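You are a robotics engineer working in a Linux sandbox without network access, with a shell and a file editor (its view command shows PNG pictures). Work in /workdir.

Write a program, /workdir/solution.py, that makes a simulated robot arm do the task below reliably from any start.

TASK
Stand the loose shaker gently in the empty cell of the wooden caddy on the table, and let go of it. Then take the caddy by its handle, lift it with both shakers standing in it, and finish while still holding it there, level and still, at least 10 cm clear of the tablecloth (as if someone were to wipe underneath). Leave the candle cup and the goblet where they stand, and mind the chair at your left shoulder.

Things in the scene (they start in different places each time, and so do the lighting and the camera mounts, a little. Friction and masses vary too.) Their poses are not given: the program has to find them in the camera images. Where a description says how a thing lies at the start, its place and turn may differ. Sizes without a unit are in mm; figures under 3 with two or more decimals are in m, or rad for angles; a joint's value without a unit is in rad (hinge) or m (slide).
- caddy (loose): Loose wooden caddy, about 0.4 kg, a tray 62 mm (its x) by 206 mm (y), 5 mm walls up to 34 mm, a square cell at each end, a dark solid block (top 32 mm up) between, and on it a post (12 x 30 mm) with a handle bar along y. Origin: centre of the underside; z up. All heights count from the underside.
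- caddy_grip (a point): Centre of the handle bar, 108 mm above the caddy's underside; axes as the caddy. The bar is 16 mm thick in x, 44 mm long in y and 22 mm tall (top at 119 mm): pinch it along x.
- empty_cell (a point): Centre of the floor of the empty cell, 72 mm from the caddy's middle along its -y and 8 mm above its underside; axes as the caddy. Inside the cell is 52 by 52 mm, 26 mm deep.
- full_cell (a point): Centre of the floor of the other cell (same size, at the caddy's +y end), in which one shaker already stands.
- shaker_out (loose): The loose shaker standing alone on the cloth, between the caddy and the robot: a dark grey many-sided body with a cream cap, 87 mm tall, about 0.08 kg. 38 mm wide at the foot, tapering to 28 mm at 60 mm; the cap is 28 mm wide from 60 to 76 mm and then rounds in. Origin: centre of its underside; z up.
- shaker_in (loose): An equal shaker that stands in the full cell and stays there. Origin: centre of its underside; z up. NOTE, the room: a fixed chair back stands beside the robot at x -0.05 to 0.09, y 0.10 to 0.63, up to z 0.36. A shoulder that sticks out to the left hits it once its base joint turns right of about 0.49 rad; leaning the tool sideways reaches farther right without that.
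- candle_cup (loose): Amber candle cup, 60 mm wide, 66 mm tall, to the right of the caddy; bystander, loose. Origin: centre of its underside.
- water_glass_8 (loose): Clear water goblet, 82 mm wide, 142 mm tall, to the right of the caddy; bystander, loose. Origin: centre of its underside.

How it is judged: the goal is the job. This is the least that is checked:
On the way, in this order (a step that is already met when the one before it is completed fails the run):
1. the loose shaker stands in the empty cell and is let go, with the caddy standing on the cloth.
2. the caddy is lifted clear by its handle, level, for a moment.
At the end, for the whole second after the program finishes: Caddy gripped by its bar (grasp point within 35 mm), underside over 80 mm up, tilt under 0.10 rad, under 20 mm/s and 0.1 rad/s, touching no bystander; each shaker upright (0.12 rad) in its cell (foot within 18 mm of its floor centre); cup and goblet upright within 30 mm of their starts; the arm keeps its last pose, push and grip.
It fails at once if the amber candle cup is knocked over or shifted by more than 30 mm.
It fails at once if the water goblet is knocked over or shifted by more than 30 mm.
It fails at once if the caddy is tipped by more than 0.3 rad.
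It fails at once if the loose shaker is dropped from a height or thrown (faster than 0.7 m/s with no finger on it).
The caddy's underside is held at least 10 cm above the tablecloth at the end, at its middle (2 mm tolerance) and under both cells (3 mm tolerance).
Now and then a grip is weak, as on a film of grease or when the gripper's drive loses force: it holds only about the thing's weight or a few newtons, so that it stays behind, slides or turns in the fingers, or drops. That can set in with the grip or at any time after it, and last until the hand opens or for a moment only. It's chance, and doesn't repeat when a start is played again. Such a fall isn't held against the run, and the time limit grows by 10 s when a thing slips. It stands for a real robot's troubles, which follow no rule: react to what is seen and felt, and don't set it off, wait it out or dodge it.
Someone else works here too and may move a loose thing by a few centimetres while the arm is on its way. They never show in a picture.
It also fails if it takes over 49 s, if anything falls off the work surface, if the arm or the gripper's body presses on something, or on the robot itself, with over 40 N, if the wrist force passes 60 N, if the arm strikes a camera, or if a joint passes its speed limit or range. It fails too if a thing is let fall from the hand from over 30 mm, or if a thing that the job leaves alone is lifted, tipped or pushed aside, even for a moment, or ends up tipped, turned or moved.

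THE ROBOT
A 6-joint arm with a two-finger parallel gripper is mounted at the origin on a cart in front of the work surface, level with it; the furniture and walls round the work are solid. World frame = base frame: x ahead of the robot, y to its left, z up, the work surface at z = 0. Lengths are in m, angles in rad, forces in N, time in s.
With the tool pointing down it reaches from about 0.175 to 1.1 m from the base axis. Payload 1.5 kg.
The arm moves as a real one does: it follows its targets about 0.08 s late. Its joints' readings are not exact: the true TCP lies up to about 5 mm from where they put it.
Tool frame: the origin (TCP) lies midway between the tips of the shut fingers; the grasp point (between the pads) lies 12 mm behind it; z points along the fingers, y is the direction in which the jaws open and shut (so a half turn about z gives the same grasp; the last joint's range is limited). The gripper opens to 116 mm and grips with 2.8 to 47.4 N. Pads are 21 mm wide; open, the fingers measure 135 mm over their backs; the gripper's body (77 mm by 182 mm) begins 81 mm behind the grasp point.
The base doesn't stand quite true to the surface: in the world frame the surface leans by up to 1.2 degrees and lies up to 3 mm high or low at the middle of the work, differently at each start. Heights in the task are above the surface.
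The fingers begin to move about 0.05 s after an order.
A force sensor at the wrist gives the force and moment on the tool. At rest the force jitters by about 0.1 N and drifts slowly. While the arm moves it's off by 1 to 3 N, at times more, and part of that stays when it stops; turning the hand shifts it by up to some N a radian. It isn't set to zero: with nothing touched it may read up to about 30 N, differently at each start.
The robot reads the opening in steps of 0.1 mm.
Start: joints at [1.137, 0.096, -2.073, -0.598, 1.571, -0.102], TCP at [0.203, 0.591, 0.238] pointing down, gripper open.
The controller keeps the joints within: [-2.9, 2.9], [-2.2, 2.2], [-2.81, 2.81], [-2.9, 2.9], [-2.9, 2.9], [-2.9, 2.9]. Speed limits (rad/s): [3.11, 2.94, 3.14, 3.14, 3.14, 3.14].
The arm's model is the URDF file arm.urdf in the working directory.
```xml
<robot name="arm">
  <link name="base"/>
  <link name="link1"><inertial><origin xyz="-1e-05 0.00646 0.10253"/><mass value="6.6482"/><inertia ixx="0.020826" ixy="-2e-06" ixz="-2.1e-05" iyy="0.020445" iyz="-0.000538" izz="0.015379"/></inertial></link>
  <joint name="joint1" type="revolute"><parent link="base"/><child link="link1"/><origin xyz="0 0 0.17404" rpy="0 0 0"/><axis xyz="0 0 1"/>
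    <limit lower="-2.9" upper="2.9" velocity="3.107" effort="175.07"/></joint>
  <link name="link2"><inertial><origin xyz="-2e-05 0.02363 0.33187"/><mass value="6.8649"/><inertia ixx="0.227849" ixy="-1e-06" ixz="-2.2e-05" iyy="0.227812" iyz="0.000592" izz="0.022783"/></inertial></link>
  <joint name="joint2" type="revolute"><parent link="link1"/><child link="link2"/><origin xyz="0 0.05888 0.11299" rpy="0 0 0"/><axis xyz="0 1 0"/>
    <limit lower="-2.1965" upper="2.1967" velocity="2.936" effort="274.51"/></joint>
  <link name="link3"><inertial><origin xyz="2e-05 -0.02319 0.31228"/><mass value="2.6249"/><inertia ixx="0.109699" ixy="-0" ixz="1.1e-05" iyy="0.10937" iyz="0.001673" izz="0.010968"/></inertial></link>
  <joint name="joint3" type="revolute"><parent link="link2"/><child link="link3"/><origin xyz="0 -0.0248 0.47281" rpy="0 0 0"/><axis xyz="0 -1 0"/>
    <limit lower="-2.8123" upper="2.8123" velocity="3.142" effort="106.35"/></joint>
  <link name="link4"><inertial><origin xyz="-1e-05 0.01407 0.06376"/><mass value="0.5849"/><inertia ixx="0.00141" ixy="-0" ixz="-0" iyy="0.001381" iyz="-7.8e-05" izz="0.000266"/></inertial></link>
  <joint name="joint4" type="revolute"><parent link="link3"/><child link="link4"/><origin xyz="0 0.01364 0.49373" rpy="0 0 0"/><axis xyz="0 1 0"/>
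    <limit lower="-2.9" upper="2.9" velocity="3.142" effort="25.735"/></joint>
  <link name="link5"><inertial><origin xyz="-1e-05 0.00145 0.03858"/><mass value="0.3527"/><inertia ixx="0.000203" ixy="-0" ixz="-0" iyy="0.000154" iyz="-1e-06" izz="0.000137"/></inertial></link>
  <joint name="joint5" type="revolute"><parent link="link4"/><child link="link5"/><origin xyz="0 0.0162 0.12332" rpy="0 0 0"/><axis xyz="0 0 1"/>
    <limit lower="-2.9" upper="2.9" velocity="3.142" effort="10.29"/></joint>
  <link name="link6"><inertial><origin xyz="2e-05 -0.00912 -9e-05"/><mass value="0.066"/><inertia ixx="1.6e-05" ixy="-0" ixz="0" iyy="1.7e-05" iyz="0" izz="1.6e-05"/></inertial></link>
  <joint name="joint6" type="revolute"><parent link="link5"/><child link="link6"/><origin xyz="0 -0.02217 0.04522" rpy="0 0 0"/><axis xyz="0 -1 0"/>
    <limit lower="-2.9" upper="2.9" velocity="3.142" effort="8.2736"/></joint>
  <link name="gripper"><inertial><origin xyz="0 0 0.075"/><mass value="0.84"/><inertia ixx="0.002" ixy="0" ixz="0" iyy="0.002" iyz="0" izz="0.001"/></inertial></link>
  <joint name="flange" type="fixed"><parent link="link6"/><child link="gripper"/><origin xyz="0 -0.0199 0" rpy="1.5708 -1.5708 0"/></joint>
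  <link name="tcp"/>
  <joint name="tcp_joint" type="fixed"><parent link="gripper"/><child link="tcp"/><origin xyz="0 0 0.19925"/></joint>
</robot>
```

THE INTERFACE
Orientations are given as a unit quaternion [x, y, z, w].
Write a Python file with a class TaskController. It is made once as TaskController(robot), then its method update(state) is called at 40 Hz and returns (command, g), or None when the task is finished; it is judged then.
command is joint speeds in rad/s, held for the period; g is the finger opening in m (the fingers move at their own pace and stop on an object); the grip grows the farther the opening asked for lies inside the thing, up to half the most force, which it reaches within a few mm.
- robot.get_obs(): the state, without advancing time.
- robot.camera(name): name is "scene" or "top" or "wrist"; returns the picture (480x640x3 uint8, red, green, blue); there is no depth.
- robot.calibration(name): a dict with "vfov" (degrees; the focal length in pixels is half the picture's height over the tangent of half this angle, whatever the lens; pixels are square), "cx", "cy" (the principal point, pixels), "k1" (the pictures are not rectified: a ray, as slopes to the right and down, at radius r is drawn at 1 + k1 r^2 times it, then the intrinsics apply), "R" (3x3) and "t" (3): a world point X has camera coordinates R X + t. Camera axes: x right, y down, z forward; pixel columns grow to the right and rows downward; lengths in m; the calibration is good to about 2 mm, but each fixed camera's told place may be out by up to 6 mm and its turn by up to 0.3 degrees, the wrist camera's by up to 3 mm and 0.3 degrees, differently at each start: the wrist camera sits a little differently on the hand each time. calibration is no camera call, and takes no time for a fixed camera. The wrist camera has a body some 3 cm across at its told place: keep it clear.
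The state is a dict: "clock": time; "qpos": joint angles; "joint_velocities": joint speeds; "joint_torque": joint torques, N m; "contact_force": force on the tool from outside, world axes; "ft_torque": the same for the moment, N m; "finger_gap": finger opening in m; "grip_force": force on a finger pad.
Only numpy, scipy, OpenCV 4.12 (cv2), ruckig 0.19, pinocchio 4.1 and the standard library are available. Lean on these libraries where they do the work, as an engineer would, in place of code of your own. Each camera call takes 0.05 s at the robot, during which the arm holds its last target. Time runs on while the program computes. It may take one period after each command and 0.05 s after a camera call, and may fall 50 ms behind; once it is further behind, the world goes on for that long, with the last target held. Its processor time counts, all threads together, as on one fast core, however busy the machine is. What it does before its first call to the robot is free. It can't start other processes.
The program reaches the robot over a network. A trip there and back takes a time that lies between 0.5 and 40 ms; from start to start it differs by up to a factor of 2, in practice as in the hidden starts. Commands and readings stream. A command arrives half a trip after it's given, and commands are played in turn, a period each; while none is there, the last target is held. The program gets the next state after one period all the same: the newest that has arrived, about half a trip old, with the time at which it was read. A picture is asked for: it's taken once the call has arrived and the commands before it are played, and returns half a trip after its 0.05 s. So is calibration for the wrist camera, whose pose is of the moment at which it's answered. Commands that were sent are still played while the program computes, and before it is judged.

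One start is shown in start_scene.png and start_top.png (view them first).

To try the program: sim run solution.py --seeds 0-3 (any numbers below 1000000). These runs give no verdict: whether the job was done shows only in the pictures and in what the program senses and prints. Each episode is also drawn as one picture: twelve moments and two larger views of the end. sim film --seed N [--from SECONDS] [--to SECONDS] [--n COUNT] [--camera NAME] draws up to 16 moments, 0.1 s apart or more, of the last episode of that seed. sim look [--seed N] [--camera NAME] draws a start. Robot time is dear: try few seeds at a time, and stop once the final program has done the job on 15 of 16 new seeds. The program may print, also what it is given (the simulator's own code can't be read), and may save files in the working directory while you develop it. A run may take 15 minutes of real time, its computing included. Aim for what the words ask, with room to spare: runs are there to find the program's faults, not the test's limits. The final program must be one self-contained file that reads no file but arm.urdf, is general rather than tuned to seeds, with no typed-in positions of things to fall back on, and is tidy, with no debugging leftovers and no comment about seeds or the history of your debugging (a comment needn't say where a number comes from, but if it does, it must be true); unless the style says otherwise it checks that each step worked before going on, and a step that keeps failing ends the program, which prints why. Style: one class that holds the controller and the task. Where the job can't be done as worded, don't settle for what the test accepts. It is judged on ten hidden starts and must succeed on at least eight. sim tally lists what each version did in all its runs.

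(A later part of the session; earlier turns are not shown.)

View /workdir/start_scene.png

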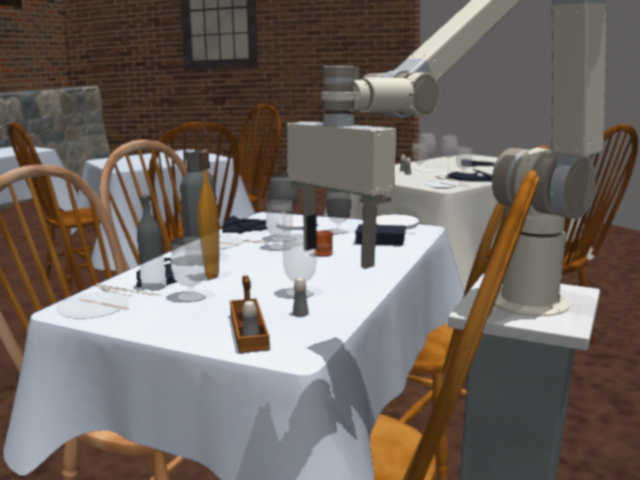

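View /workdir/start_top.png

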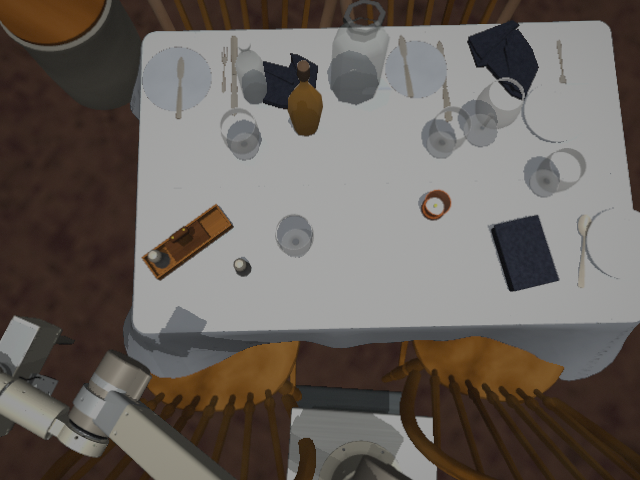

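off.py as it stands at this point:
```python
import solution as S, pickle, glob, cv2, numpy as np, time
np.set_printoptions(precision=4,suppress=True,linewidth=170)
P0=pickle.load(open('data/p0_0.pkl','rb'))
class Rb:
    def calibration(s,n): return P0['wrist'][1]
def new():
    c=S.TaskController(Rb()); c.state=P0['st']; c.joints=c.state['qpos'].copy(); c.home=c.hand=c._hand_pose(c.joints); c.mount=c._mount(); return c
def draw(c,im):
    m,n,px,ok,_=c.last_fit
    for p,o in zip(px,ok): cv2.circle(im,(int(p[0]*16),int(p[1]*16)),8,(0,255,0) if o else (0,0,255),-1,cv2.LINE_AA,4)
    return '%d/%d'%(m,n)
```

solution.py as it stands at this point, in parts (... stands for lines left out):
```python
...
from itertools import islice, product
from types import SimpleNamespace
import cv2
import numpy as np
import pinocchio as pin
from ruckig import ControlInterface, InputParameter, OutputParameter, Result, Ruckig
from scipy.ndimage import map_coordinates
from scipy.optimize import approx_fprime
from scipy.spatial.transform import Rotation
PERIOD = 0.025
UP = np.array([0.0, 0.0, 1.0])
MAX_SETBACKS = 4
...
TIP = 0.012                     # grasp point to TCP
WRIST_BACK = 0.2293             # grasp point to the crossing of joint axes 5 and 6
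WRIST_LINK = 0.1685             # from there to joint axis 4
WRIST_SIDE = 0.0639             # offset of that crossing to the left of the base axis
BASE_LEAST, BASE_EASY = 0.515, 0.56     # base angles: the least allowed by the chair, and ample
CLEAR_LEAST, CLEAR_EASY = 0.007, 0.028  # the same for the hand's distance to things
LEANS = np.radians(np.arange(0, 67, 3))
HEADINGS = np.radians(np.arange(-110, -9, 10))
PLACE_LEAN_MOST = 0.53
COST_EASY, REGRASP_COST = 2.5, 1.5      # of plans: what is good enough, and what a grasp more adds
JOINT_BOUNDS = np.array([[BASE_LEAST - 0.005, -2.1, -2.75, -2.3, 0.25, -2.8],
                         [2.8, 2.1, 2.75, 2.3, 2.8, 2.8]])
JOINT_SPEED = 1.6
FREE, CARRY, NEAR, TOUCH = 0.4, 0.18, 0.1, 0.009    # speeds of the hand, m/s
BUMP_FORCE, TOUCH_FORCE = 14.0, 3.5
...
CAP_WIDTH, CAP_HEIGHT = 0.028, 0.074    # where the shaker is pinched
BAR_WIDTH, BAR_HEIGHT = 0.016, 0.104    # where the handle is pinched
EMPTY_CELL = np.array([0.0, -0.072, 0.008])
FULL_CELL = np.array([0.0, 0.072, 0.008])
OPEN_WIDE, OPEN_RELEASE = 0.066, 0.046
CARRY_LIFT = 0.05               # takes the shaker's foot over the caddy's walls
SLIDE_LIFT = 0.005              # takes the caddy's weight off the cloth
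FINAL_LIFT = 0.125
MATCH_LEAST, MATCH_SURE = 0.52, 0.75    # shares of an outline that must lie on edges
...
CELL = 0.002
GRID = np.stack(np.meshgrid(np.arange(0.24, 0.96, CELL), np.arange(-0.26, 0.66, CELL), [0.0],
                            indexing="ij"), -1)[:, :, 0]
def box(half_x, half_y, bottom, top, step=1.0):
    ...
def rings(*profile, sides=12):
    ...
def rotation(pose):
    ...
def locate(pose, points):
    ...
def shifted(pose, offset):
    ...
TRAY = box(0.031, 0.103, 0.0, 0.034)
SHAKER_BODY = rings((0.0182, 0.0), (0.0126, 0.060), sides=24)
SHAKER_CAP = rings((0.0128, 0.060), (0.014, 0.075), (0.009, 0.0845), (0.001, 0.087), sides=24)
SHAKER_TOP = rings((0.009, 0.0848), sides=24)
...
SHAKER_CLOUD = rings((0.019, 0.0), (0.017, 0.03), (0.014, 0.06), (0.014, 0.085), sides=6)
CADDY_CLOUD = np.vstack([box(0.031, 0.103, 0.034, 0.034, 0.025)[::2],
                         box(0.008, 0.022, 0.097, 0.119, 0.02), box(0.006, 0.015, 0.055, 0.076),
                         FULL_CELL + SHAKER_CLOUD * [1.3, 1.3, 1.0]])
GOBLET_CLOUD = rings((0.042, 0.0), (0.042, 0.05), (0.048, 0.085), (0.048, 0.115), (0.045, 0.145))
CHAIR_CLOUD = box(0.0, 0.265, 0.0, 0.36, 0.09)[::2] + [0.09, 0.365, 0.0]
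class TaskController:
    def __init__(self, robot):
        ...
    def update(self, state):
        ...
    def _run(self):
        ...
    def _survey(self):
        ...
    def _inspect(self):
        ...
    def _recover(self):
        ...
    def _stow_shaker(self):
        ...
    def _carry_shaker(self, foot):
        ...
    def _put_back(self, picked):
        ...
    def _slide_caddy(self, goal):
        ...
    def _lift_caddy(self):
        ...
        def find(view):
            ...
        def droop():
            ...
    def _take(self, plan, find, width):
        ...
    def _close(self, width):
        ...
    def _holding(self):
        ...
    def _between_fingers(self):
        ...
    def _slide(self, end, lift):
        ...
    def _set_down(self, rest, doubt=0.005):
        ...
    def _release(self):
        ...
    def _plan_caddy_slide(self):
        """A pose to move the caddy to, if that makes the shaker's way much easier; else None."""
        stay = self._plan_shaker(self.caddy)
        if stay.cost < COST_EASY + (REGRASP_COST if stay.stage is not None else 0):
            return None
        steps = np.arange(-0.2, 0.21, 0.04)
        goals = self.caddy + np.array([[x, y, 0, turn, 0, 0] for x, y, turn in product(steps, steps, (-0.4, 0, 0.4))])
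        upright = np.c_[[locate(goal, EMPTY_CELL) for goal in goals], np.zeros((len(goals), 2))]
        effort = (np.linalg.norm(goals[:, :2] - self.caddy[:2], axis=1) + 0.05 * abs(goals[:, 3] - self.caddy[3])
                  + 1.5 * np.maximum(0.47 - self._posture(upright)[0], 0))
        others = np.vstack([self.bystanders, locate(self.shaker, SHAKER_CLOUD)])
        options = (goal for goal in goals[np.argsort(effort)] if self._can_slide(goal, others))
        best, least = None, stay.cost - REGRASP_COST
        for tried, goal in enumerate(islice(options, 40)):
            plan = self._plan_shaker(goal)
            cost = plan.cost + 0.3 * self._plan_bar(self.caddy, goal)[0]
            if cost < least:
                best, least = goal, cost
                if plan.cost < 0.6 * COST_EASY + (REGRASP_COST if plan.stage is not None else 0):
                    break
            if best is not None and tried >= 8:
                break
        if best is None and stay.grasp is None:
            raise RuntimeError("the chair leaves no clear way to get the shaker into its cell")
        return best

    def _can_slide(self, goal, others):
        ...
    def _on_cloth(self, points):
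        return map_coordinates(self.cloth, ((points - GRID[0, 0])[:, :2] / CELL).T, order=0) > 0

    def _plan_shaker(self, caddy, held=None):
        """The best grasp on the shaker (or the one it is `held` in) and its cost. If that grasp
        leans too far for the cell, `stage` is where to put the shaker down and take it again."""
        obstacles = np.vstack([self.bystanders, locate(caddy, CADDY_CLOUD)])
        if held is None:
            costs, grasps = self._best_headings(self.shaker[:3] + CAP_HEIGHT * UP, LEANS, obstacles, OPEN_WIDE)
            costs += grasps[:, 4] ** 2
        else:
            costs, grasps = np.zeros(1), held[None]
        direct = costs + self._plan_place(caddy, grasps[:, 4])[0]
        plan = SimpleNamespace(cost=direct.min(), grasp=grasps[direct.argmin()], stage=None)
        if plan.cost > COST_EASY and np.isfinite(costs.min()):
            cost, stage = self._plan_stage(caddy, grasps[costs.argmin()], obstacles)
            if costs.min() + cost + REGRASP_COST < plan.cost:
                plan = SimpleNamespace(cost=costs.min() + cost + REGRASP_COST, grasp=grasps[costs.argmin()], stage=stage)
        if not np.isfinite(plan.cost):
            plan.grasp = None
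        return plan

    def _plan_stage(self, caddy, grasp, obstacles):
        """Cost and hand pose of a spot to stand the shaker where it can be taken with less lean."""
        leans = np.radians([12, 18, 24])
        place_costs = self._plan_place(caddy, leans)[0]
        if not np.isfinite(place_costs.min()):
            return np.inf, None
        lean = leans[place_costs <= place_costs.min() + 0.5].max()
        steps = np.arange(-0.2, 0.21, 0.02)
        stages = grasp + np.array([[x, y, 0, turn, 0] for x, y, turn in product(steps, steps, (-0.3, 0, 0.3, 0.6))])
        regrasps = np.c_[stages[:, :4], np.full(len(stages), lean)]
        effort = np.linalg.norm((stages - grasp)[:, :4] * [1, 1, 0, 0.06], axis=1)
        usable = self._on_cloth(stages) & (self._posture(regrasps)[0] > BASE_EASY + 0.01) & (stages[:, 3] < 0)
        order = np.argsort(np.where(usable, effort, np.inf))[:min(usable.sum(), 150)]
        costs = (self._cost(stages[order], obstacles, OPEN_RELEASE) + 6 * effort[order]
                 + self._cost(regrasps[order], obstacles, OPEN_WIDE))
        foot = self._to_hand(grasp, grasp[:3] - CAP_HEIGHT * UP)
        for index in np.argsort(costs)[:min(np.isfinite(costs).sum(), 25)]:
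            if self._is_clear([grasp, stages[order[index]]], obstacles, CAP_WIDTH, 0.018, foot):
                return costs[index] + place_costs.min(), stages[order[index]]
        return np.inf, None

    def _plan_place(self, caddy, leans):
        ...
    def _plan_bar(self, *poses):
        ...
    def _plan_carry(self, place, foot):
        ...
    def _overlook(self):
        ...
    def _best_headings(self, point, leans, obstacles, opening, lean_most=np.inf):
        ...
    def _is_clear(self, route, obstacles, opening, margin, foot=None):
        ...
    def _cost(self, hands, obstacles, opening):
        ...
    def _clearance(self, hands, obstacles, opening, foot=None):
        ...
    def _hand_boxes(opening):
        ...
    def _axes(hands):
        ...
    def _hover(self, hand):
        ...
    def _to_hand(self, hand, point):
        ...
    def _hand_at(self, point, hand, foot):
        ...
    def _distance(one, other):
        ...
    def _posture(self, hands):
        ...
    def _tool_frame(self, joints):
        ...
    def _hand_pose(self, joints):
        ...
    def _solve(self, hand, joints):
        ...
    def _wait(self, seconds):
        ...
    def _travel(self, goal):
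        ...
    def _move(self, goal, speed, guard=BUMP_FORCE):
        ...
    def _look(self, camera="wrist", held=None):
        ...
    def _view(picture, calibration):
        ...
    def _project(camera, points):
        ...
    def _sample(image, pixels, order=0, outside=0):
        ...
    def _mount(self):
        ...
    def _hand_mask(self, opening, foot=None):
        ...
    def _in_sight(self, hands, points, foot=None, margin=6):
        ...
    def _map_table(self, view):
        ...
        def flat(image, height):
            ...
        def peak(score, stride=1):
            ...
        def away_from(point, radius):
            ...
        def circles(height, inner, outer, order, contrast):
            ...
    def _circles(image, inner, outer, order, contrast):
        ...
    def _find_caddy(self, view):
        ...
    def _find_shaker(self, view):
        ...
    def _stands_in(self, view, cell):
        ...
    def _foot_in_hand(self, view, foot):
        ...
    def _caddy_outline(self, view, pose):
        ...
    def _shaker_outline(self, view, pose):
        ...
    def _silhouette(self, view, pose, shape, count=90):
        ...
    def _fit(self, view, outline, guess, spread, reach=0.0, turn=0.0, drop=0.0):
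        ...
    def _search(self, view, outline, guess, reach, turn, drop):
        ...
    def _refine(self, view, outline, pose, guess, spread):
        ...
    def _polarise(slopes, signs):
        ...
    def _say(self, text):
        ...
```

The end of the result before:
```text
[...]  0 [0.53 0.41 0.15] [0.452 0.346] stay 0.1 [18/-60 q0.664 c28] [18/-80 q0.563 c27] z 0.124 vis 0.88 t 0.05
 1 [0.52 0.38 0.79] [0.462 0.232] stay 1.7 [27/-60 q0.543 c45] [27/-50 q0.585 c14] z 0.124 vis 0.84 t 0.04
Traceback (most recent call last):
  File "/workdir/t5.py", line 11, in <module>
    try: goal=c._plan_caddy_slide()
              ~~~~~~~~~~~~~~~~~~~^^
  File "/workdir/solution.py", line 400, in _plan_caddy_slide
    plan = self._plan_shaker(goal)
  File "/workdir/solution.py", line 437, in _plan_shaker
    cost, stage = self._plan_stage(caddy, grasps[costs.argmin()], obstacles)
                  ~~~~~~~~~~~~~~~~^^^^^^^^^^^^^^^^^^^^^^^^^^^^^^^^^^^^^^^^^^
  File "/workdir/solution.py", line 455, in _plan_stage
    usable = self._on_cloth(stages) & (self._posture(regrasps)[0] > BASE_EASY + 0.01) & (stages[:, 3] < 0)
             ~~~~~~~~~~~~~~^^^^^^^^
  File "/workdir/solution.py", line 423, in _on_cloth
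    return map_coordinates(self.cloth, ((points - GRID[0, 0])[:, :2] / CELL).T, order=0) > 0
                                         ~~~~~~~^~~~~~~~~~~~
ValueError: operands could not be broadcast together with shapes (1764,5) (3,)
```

```bash
cd /workdir; export OMP_NUM_THREADS=1 OPENBLAS_NUM_THREADS=1; sed -i 's/((points - GRID\[0, 0\])\[:, :2\] \/ CELL).T/(points[:, :2] - GRID[0, 0, :2]).T \/ CELL/' solution.py; python3 t5.py 0 0
```

```text
 0 [0.53 0.41 0.15] [0.452 0.346] stay 0.1 [18/-60 q0.664 c28] [18/-80 q0.563 c27] z 0.124 vis 0.88 t 0.05
 1 [0.52 0.38 0.79] [0.462 0.232] stay 1.7 [27/-60 q0.543 c45] [27/-50 q0.585 c14] z 0.124 vis 0.84 t 0.05
 2 [0.6  0.29 0.23] [0.486 0.192] stay inf SHIFT [-0.16  0.08  0.4 ] bar 0.5/39 -> 2.9 STAGE [45/-60 q0.565 c36] [-0.12  0.02][45/-60 q0.749 c34] [21/-60 q0.568 c43] [21/-60 q0.602 c22] z 0.124 vis 0.84 t 0.49
 3 [0.51 0.38 0.87] [0.41  0.296] stay 0.3 [21/-60 q0.660 c35] [21/-50 q0.558 c23] z 0.124 vis 0.84 t 0.05
 4 [ 0.51  0.42 -0.09] [0.42  0.274] stay 0.1 [15/-60 q0.569 c43] [15/-90 q0.580 c30] z 0.124 vis 0.88 t 0.04
 5 [0.64 0.28 0.47] [0.474 0.254] stay inf SHIFT [-0.12  0.12  0.4 ] bar 0.7/45 -> 0.9 [24/-60 q0.546 c43] [24/-50 q0.599 c19] z 0.124 vis 0.84 t 0.11
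 6 [0.46 0.34 0.47] [0.424 0.14 ] stay 3.1 STAGE [48/-60 q0.559 c47] [-0.06  0.06][48/-60 q0.751 c33] [24/-60 q0.573 c36] [24/-60 q0.559 c19] z 0.124 vis 0.88 t 0.19
 7 [0.49 0.42 0.07] [0.418 0.262] stay 0.1 [18/-60 q0.574 c41] [18/-80 q0.610 c27] z 0.124 vis 0.88 t 0.06
 8 [0.45 0.39 1.03] [0.416 0.254] stay 0.1 [18/-60 q0.562 c39] [18/-30 q0.599 c27] z 0.124 vis 0.96 t 0.04
 9 [0.45 0.44 1.27] [0.486 0.314] stay 0.1 [15/-60 q0.566 c48] [15/-30 q0.673 c26] z 0.124 vis 0.88 t 0.05
10 [ 0.49  0.26 -0.09] [0.362 0.264] stay inf SHIFT [-0.04  0.12  0.  ] bar 0.4/36 -> 0.1 [12/-60 q0.594 c32] [12/-80 q0.566 c27] z 0.124 vis 0.92 t 0.12
11 [ 0.48  0.41 -0.17] [0.522 0.214] stay 3.0 STAGE [48/-80 q0.557 c26] [-0.12  0.02][48/-80 q0.706 c37] [21/-60 q0.566 c61] [21/-90 q0.625 c23] z 0.124 vis 0.92 t 0.17
12 [0.57 0.39 0.23] [0.542 0.232] stay 3.9 STAGE [45/-40 q0.558 c28] [-0.04  0.06][45/-40 q0.692 c39] [27/-50 q0.595 c31] [27/-70 q0.552 c14] z 0.124 vis 0.84 t 0.14
13 [0.58 0.38 0.55] [0.544 0.208] stay 6.1 SHIFT [-0.04  0.04  0.  ] bar 0.1/12 -> 2.9 STAGE [51/-60 q0.562 c45] [-0.08  0.06][51/-60 q0.731 c43] [21/-60 q0.558 c53] [21/-60 q0.582 c23] z 0.124 vis 0.84 t 0.32
14 [0.5  0.42 1.03] [0.51  0.242] stay 2.5 [30/-60 q0.533 c70] [30/-110 q0.599 c13] z 0.124 vis 0.92 t 0.05
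15 [0.54 0.38 0.47] [0.474 0.286] stay 0.7 [24/-40 q0.589 c33] [24/-60 q0.552 c19] z 0.124 vis 0.88 t 0.05
16 [0.53 0.38 0.15] [0.43  0.318] stay 0.6 [24/-60 q0.689 c38] [24/-70 q0.559 c19] z 0.124 vis 0.88 t 0.05
17 [0.48 0.36 0.55] [0.488 0.194] stay 3.1 STAGE [45/-60 q0.566 c33] [-0.1   0.02][45/-60 q0.720 c50] [24/-60 q0.570 c60] [24/-60 q0.578 c19] z 0.124 vis 0.88 t 0.21
18 [0.54 0.38 0.31] [0.432 0.246] stay 1.0 [24/-60 q0.576 c60] [24/-60 q0.546 c19] z 0.124 vis 0.92 t 0.04
19 [0.54 0.42 0.47] [0.434 0.322] stay 0.1 [18/-60 q0.650 c53] [18/-60 q0.563 c27] z 0.124 vis 0.96 t 0.05
20 [0.52 0.29 0.55] [0.438 0.254] stay inf SHIFT [-0.08  0.08  0.4 ] bar 0.2/24 -> 0.3 [21/-60 q0.561 c31] [21/-40 q0.607 c22] z 0.124 vis 0.88 t 0.12
21 [ 0.54  0.34 -0.09] [0.408 0.214] stay 2.7 SHIFT [-0.04  0.04 -0.4 ] bar 0.1/21 -> 0.8 [27/-60 q0.570 c65] [27/-20 q0.638 c16] z 0.124 vis 1.00 t 0.17
22 [0.54 0.34 0.55] [0.458 0.29 ] stay 3.9 SHIFT [-0.04  0.04  0.4 ] bar 0.1/18 -> 0.3 [21/-30 q0.582 c27] [21/-40 q0.565 c22] z 0.124 vis 0.88 t 0.11
23 [0.48 0.39 0.55] [0.494 0.208] stay 2.5 STAGE [42/-60 q0.566 c47] [-0.06  0.04][42/-43 q0.697 c33] [21/-60 q0.556 c40] [21/-60 q0.601 c23] z 0.124 vis 0.84 t 0.14
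24 [0.52 0.39 1.03] [0.358 0.252] stay 0.3 [21/-60 q0.653 c49] [21/-40 q0.561 c23] z 0.124 vis 0.88 t 0.05
25 [0.45 0.42 0.39] [0.418 0.264] stay 0.1 [18/-60 q0.577 c38] [18/-70 q0.637 c27] z 0.124 vis 0.92 t 0.05
26 [0.59 0.3  0.55] [0.436 0.182] stay inf SHIFT [-0.12  0.08  0.4 ] bar 0.3/33 -> 2.3 STAGE [39/-50 q0.564 c27] [-0.04  0.04][39/-50 q0.689 c48] [21/-60 q0.551 c60] [21/-40 q0.590 c22] z 0.124 vis 0.88 t 0.29
27 [0.43 0.36 0.95] [0.42  0.222] stay 0.8 [24/-60 q0.548 c43] [24/-40 q0.625 c19] z 0.124 vis 0.84 t 0.05
28 [0.54 0.39 0.15] [0.466 0.292] stay 0.4 [21/-50 q0.592 c35] [21/-70 q0.553 c22] z 0.124 vis 0.88 t 0.05
29 [0.41 0.4  0.31] [0.496 0.27 ] stay 0.7 [24/-60 q0.550 c48] [24/-70 q0.700 c19] z 0.124 vis 0.92 t 0.04
30 [0.44 0.34 0.87] [0.376 0.274] stay 0.3 [18/-50 q0.644 c28] [18/-50 q0.552 c25] z 0.124 vis 0.88 t 0.05
31 [0.65 0.22 0.79] [0.446 0.162] stay inf SHIFT [-0.16  0.16  0.4 ] bar 4.9/63 -> 2.7 STAGE [45/-60 q0.557 c47] [-0.02  0.08][45/-43 q0.717 c43] [21/-60 q0.554 c51] [21/-30 q0.583 c22] z 0.154 vis 0.88 t 0.19
32 [0.5  0.4  0.39] [0.378 0.232] stay 0.1 [18/-60 q0.566 c62] [18/-70 q0.569 c27] z 0.124 vis 0.92 t 0.04
33 [0.5  0.38 0.79] [0.468 0.214] stay 2.4 STAGE [36/-60 q0.567 c43] [-0.04  0.04][36/-60 q0.675 c34] [21/-60 q0.572 c43] [21/-50 q0.568 c22] z 0.124 vis 0.84 t 0.17
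34 [0.52 0.41 0.71] [0.43 0.31] stay 0.1 [15/-60 q0.616 c40] [15/-60 q0.556 c27] z 0.124 vis 0.84 t 0.06
35 [0.59 0.28 1.03] [0.534 0.202] stay inf SHIFT [-0.08  0.12  0.  ] bar 0.6/45 -> 2.9 STAGE [51/-60 q0.563 c42] [-0.08  0.06][51/-43 q0.742 c37] [21/-60 q0.558 c43] [21/-40 q0.586 c23] z 0.124 vis 0.88 t 0.27
36 [0.42 0.34 0.31] [0.466 0.182] stay 5.1 SHIFT [0.   0.04 0.  ] bar 0.0/3 -> 2.7 STAGE [45/-60 q0.570 c52] [-0.08  0.04][45/-43 q0.743 c28] [21/-60 q0.563 c36] [21/-70 q0.635 c23] z 0.124 vis 0.88 t 0.43
37 [0.47 0.28 0.95] [0.472 0.136] stay inf SHIFT [0.   0.12 0.  ] bar 0.1/21 -> 3.3 STAGE [60/-60 q0.558 c59] [-0.06  0.1 ][60/-43 q0.808 c27] [21/-60 q0.559 c62] [21/-40 q0.622 c22] z 0.124 vis 0.88 t 0.59
38 [0.45 0.41 1.03] [0.414 0.316] stay 0.0 [6/-60 q0.575 c35] [6/-50 q0.571 c30] z 0.124 vis 0.96 t 0.06
39 [0.5  0.38 0.63] [0.392 0.34 ] stay 0.3 [21/-60 q0.746 c40] [21/-60 q0.564 c22] z 0.124 vis 0.84 t 0.07
40 [ 0.54  0.33 -0.01] [0.396 0.26 ] stay 3.2 SHIFT [-0.04  0.04 -0.4 ] bar 0.1/21 -> 0.3 [18/-70 q0.591 c28] [18/-100 q0.559 c23] z 0.124 vis 0.88 t 0.13
41 [0.46 0.36 1.11] [0.49  0.194] stay 2.9 STAGE [45/-60 q0.564 c31] [-0.12  0.02][45/-60 q0.747 c37] [21/-60 q0.567 c47] [21/-30 q0.578 c22] z 0.124 vis 0.92 t 0.18
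42 [0.52 0.44 1.11] [0.504 0.226] stay 2.3 STAGE [39/-60 q0.567 c78] [-0.04  0.04][39/-60 q0.669 c57] [21/-60 q0.555 c75] [21/-30 q0.622 c22] z 0.124 vis 0.92 t 0.22
43 [0.52 0.32 1.03] [0.52  0.152] stay inf SHIFT [0.   0.08 0.  ] bar 0.1/21 -> 4.7 STAGE [66/-70 q0.548 c18] [-0.08  0.1 ][66/-53 q0.806 c24] [21/-60 q0.556 c62] [21/-40 q0.576 c23] z 0.124 vis 0.88 t 4.36
44 [0.52 0.34 0.79] [0.506 0.2  ] stay 6.5 SHIFT [-0.04  0.04  0.4 ] bar 0.1/15 -> 2.8 STAGE [45/-60 q0.558 c50] [-0.08  0.04][45/-60 q0.710 c24] [21/-60 q0.550 c50] [21/-30 q0.591 c22] z 0.154 vis 0.88 t 0.30
45 [0.56 0.3  0.47] [0.382 0.256] stay inf SHIFT [-0.12  0.08  0.  ] bar 0.3/30 -> 0.1 [15/-60 q0.580 c32] [15/-60 q0.571 c31] z 0.124 vis 0.96 t 0.10
46 [0.52 0.43 1.11] [0.41  0.336] stay 0.0 [9/-60 q0.633 c46] [9/-40 q0.558 c30] z 0.124 vis 0.96 t 0.06
47 [0.55 0.38 0.39] [0.456 0.254] stay 0.8 [24/-60 q0.564 c48] [24/-60 q0.549 c19] z 0.124 vis 0.92 t 0.04
```

```bash
cd /workdir; python3 - <<'E'
s=open('solution.py').read()
s=s.replace('''        stay = self._plan_shaker(self.caddy)
        if stay.cost < COST_EASY + (REGRASP_COST if stay.stage is not None else 0):
            return None
''','''        unavoidable = self._plan_pick(self.bystanders)[0].min()
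        if not np.isfinite(unavoidable):
            raise RuntimeError("the chair keeps the shaker out of reach")

        def hindrance(plan):
            return plan.cost - (0.0 if plan.stage is None else unavoidable + REGRASP_COST)

        stay = self._plan_shaker(self.caddy)
        if hindrance(stay) < COST_EASY:
            return None
''').replace('''                if plan.cost < 0.6 * COST_EASY + (REGRASP_COST if plan.stage is not None else 0):''','''                if hindrance(plan) < 0.6 * COST_EASY:''')
s=s.replace('''        if held is None:
            costs, grasps = self._best_headings(self.shaker[:3] + CAP_HEIGHT * UP, LEANS, obstacles, OPEN_WIDE)
            costs += grasps[:, 4] ** 2
        else:
            costs, grasps = np.zeros(1), held[None]
''','''        costs, grasps = self._plan_pick(obstacles) if held is None else (np.zeros(1), held[None])
''').replace('''    def _plan_stage(self''','''    def _plan_pick(self, obstacles):
        """For each lean, the cost and the best hand pose that pinches the loose shaker's cap."""
        costs, grasps = self._best_headings(self.shaker[:3] + CAP_HEIGHT * UP, LEANS, obstacles, OPEN_WIDE)
        return costs + LEANS ** 2, grasps

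    def _plan_stage(self''')
open('solution.py','w').write(s)
E
cat > dbg.py <<'E'
import sys; sys.path.insert(0,'/workdir')
import solution as S, numpy as np, pickle, time
np.set_printoptions(precision=4,suppress=True,linewidth=170)
class Spy:
    def __init__(s,r,c): s.r=r; s.c=c
    def camera(s,n): s.im=s.r.camera(n); return s.im
    def calibration(s,n): s.cal=s.r.calibration(n); return s.cal
    def get_obs(s): return s.r.get_obs()
class TaskController(S.TaskController):
    def __init__(s,r):
        s.spy=Spy(r,s); super().__init__(s.spy); s.log=[]; s.fits=[]; s.tag='%05d'%(abs(r.calibration('top')['t'][0])*1e7%1e5); s.ev=[]; s.tops=[]
    def update(s,st):
        try: out=super().update(st)
        except Exception: s.dump(); raise
        s.log.append((st,s.hand.copy(),s.opening))
        if out is None or (st['clock']>48 and len(s.log)%80==0): s.dump()
        return out
    def dump(s):
        print('tag',s.tag); pickle.dump(dict(log=s.log,fits=s.fits,ev=s.ev,tops=s.tops),open(f'data/r_{s.tag}.pkl','wb'))
    def _map_table(s,v):
        r=super()._map_table(v); s.tops.append((s.spy.im,s.spy.cal)); s.ev.append('%.2f map %s %s %s'%(s.state['clock'],r,s.caddy,s.shaker)); return r
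    def _refine(s,view,outline,pose,guess,spread):
        r=super()._refine(view,outline,pose,guess,spread); s.shares.append(round(float(r[1]),2)); return r
    def _fit(s,view,outline,guess,*a,**k):
        s.shares=[]; r=super()._fit(view,outline,guess,*a,**k)
        s.fits.append(dict(t=s.state['clock'],im=s.spy.im,cal=s.spy.cal,kind=outline.__name__,guess=guess,pose=r,hidden=np.packbits(view.hidden),a=a,k=k,shares=s.shares,hand=view.hand))
        s.ev.append('%.2f fit %s %s d=%s'%(s.state['clock'],outline.__name__,s.shares,None if r is None else ((r-guess)*1000).round(1))); return r
    def _move(s,goal,speed,**k):
        t=s.state['clock']; r=yield from super()._move(goal,speed,**k)
        if s.state['clock']>t: s.ev.append('%.2f move %.2fs %s %s'%(t,s.state['clock']-t,goal,r))
        return r
    def _say(s,t): super()._say(t); s.ev.append('%.2f SAY %s'%(s.state['clock'],t))
E
cat > show.py <<'E'
from off import *
import sys
from types import SimpleNamespace as NS
d=pickle.load(open(f'data/r_{sys.argv[1]}.pkl','rb')); c=new()
if '-q' not in sys.argv: print('\n'.join(d['ev']))
tiles={}
for f in d['fits']:
    o=tiles.setdefault(f['t'],np.clip(f['im'][...,::-1]*1.25,0,255).astype(np.uint8).copy()); v=c._view(f['im'],f['cal'])
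    pose=f['pose'] if f['pose'] is not None else f['guess']
    for p in c._project(v,S.locate(pose,getattr(c,f['kind'])(v,pose)[1]))[::2]: cv2.circle(o,(int(p[0]*16),int(p[1]*16)),12,(0,255,0) if f['pose'] is not None else (0,0,255),-1,cv2.LINE_AA,4)
    cv2.putText(o,'%.1f'%f['t'],(5,440),0,1,(255,255,255),2)
T=[t[:450,70:570] for t in tiles.values()]
while len(T)%4: T.append(0*T[0])
cv2.imwrite('m.png',np.vstack([np.hstack(T[k:k+4]) for k in range(0,len(T),4)]))
E
sim run dbg.py --seeds 0-1
```

```text
seed 0: ran (19.67 s, 0.78 s of it while the program computed)
  peaks (forces smoothed over 0.04 s; joint_speed as a share of its limit): {'wrist_N': 13.37, 'joint_speed': 0.42}
  printed:
     10.8 s  set down True 1.1
     12.0 s  shaker let go in the empty cell
     16.2 s  caddy 22 mm up, tilt 0.002 rad
     18.0 s  caddy 126 mm up, tilt 0.012 rad
     18.4 s  caddy 126 mm up, tilt 0.013 rad
     18.4 s  done: holding the caddy with both shakers
    tag 10185
seed 1: ran (26.88 s, 1.0 s of it while the program computed)
  peaks (forces smoothed over 0.04 s; joint_speed as a share of its limit): {'wrist_N': 11.63, 'joint_speed': 0.5}
  printed:
      6.2 s  shaker: poor grip (28.0 mm, 5.1 N)
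     17.9 s  set down True -2.1
     19.1 s  shaker let go in the empty cell
     23.4 s  caddy 22 mm up, tilt 0.010 rad
     25.2 s  caddy 127 mm up, tilt 0.010 rad
     25.6 s  caddy 127 mm up, tilt 0.010 rad
     25.6 s  done: holding the caddy with both shakers
    tag 49875
seed 0 drawn, picture: /workdir/pics/film_11_0.png
seed 1 drawn, picture: /workdir/pics/film_11_1.png
2 run
```

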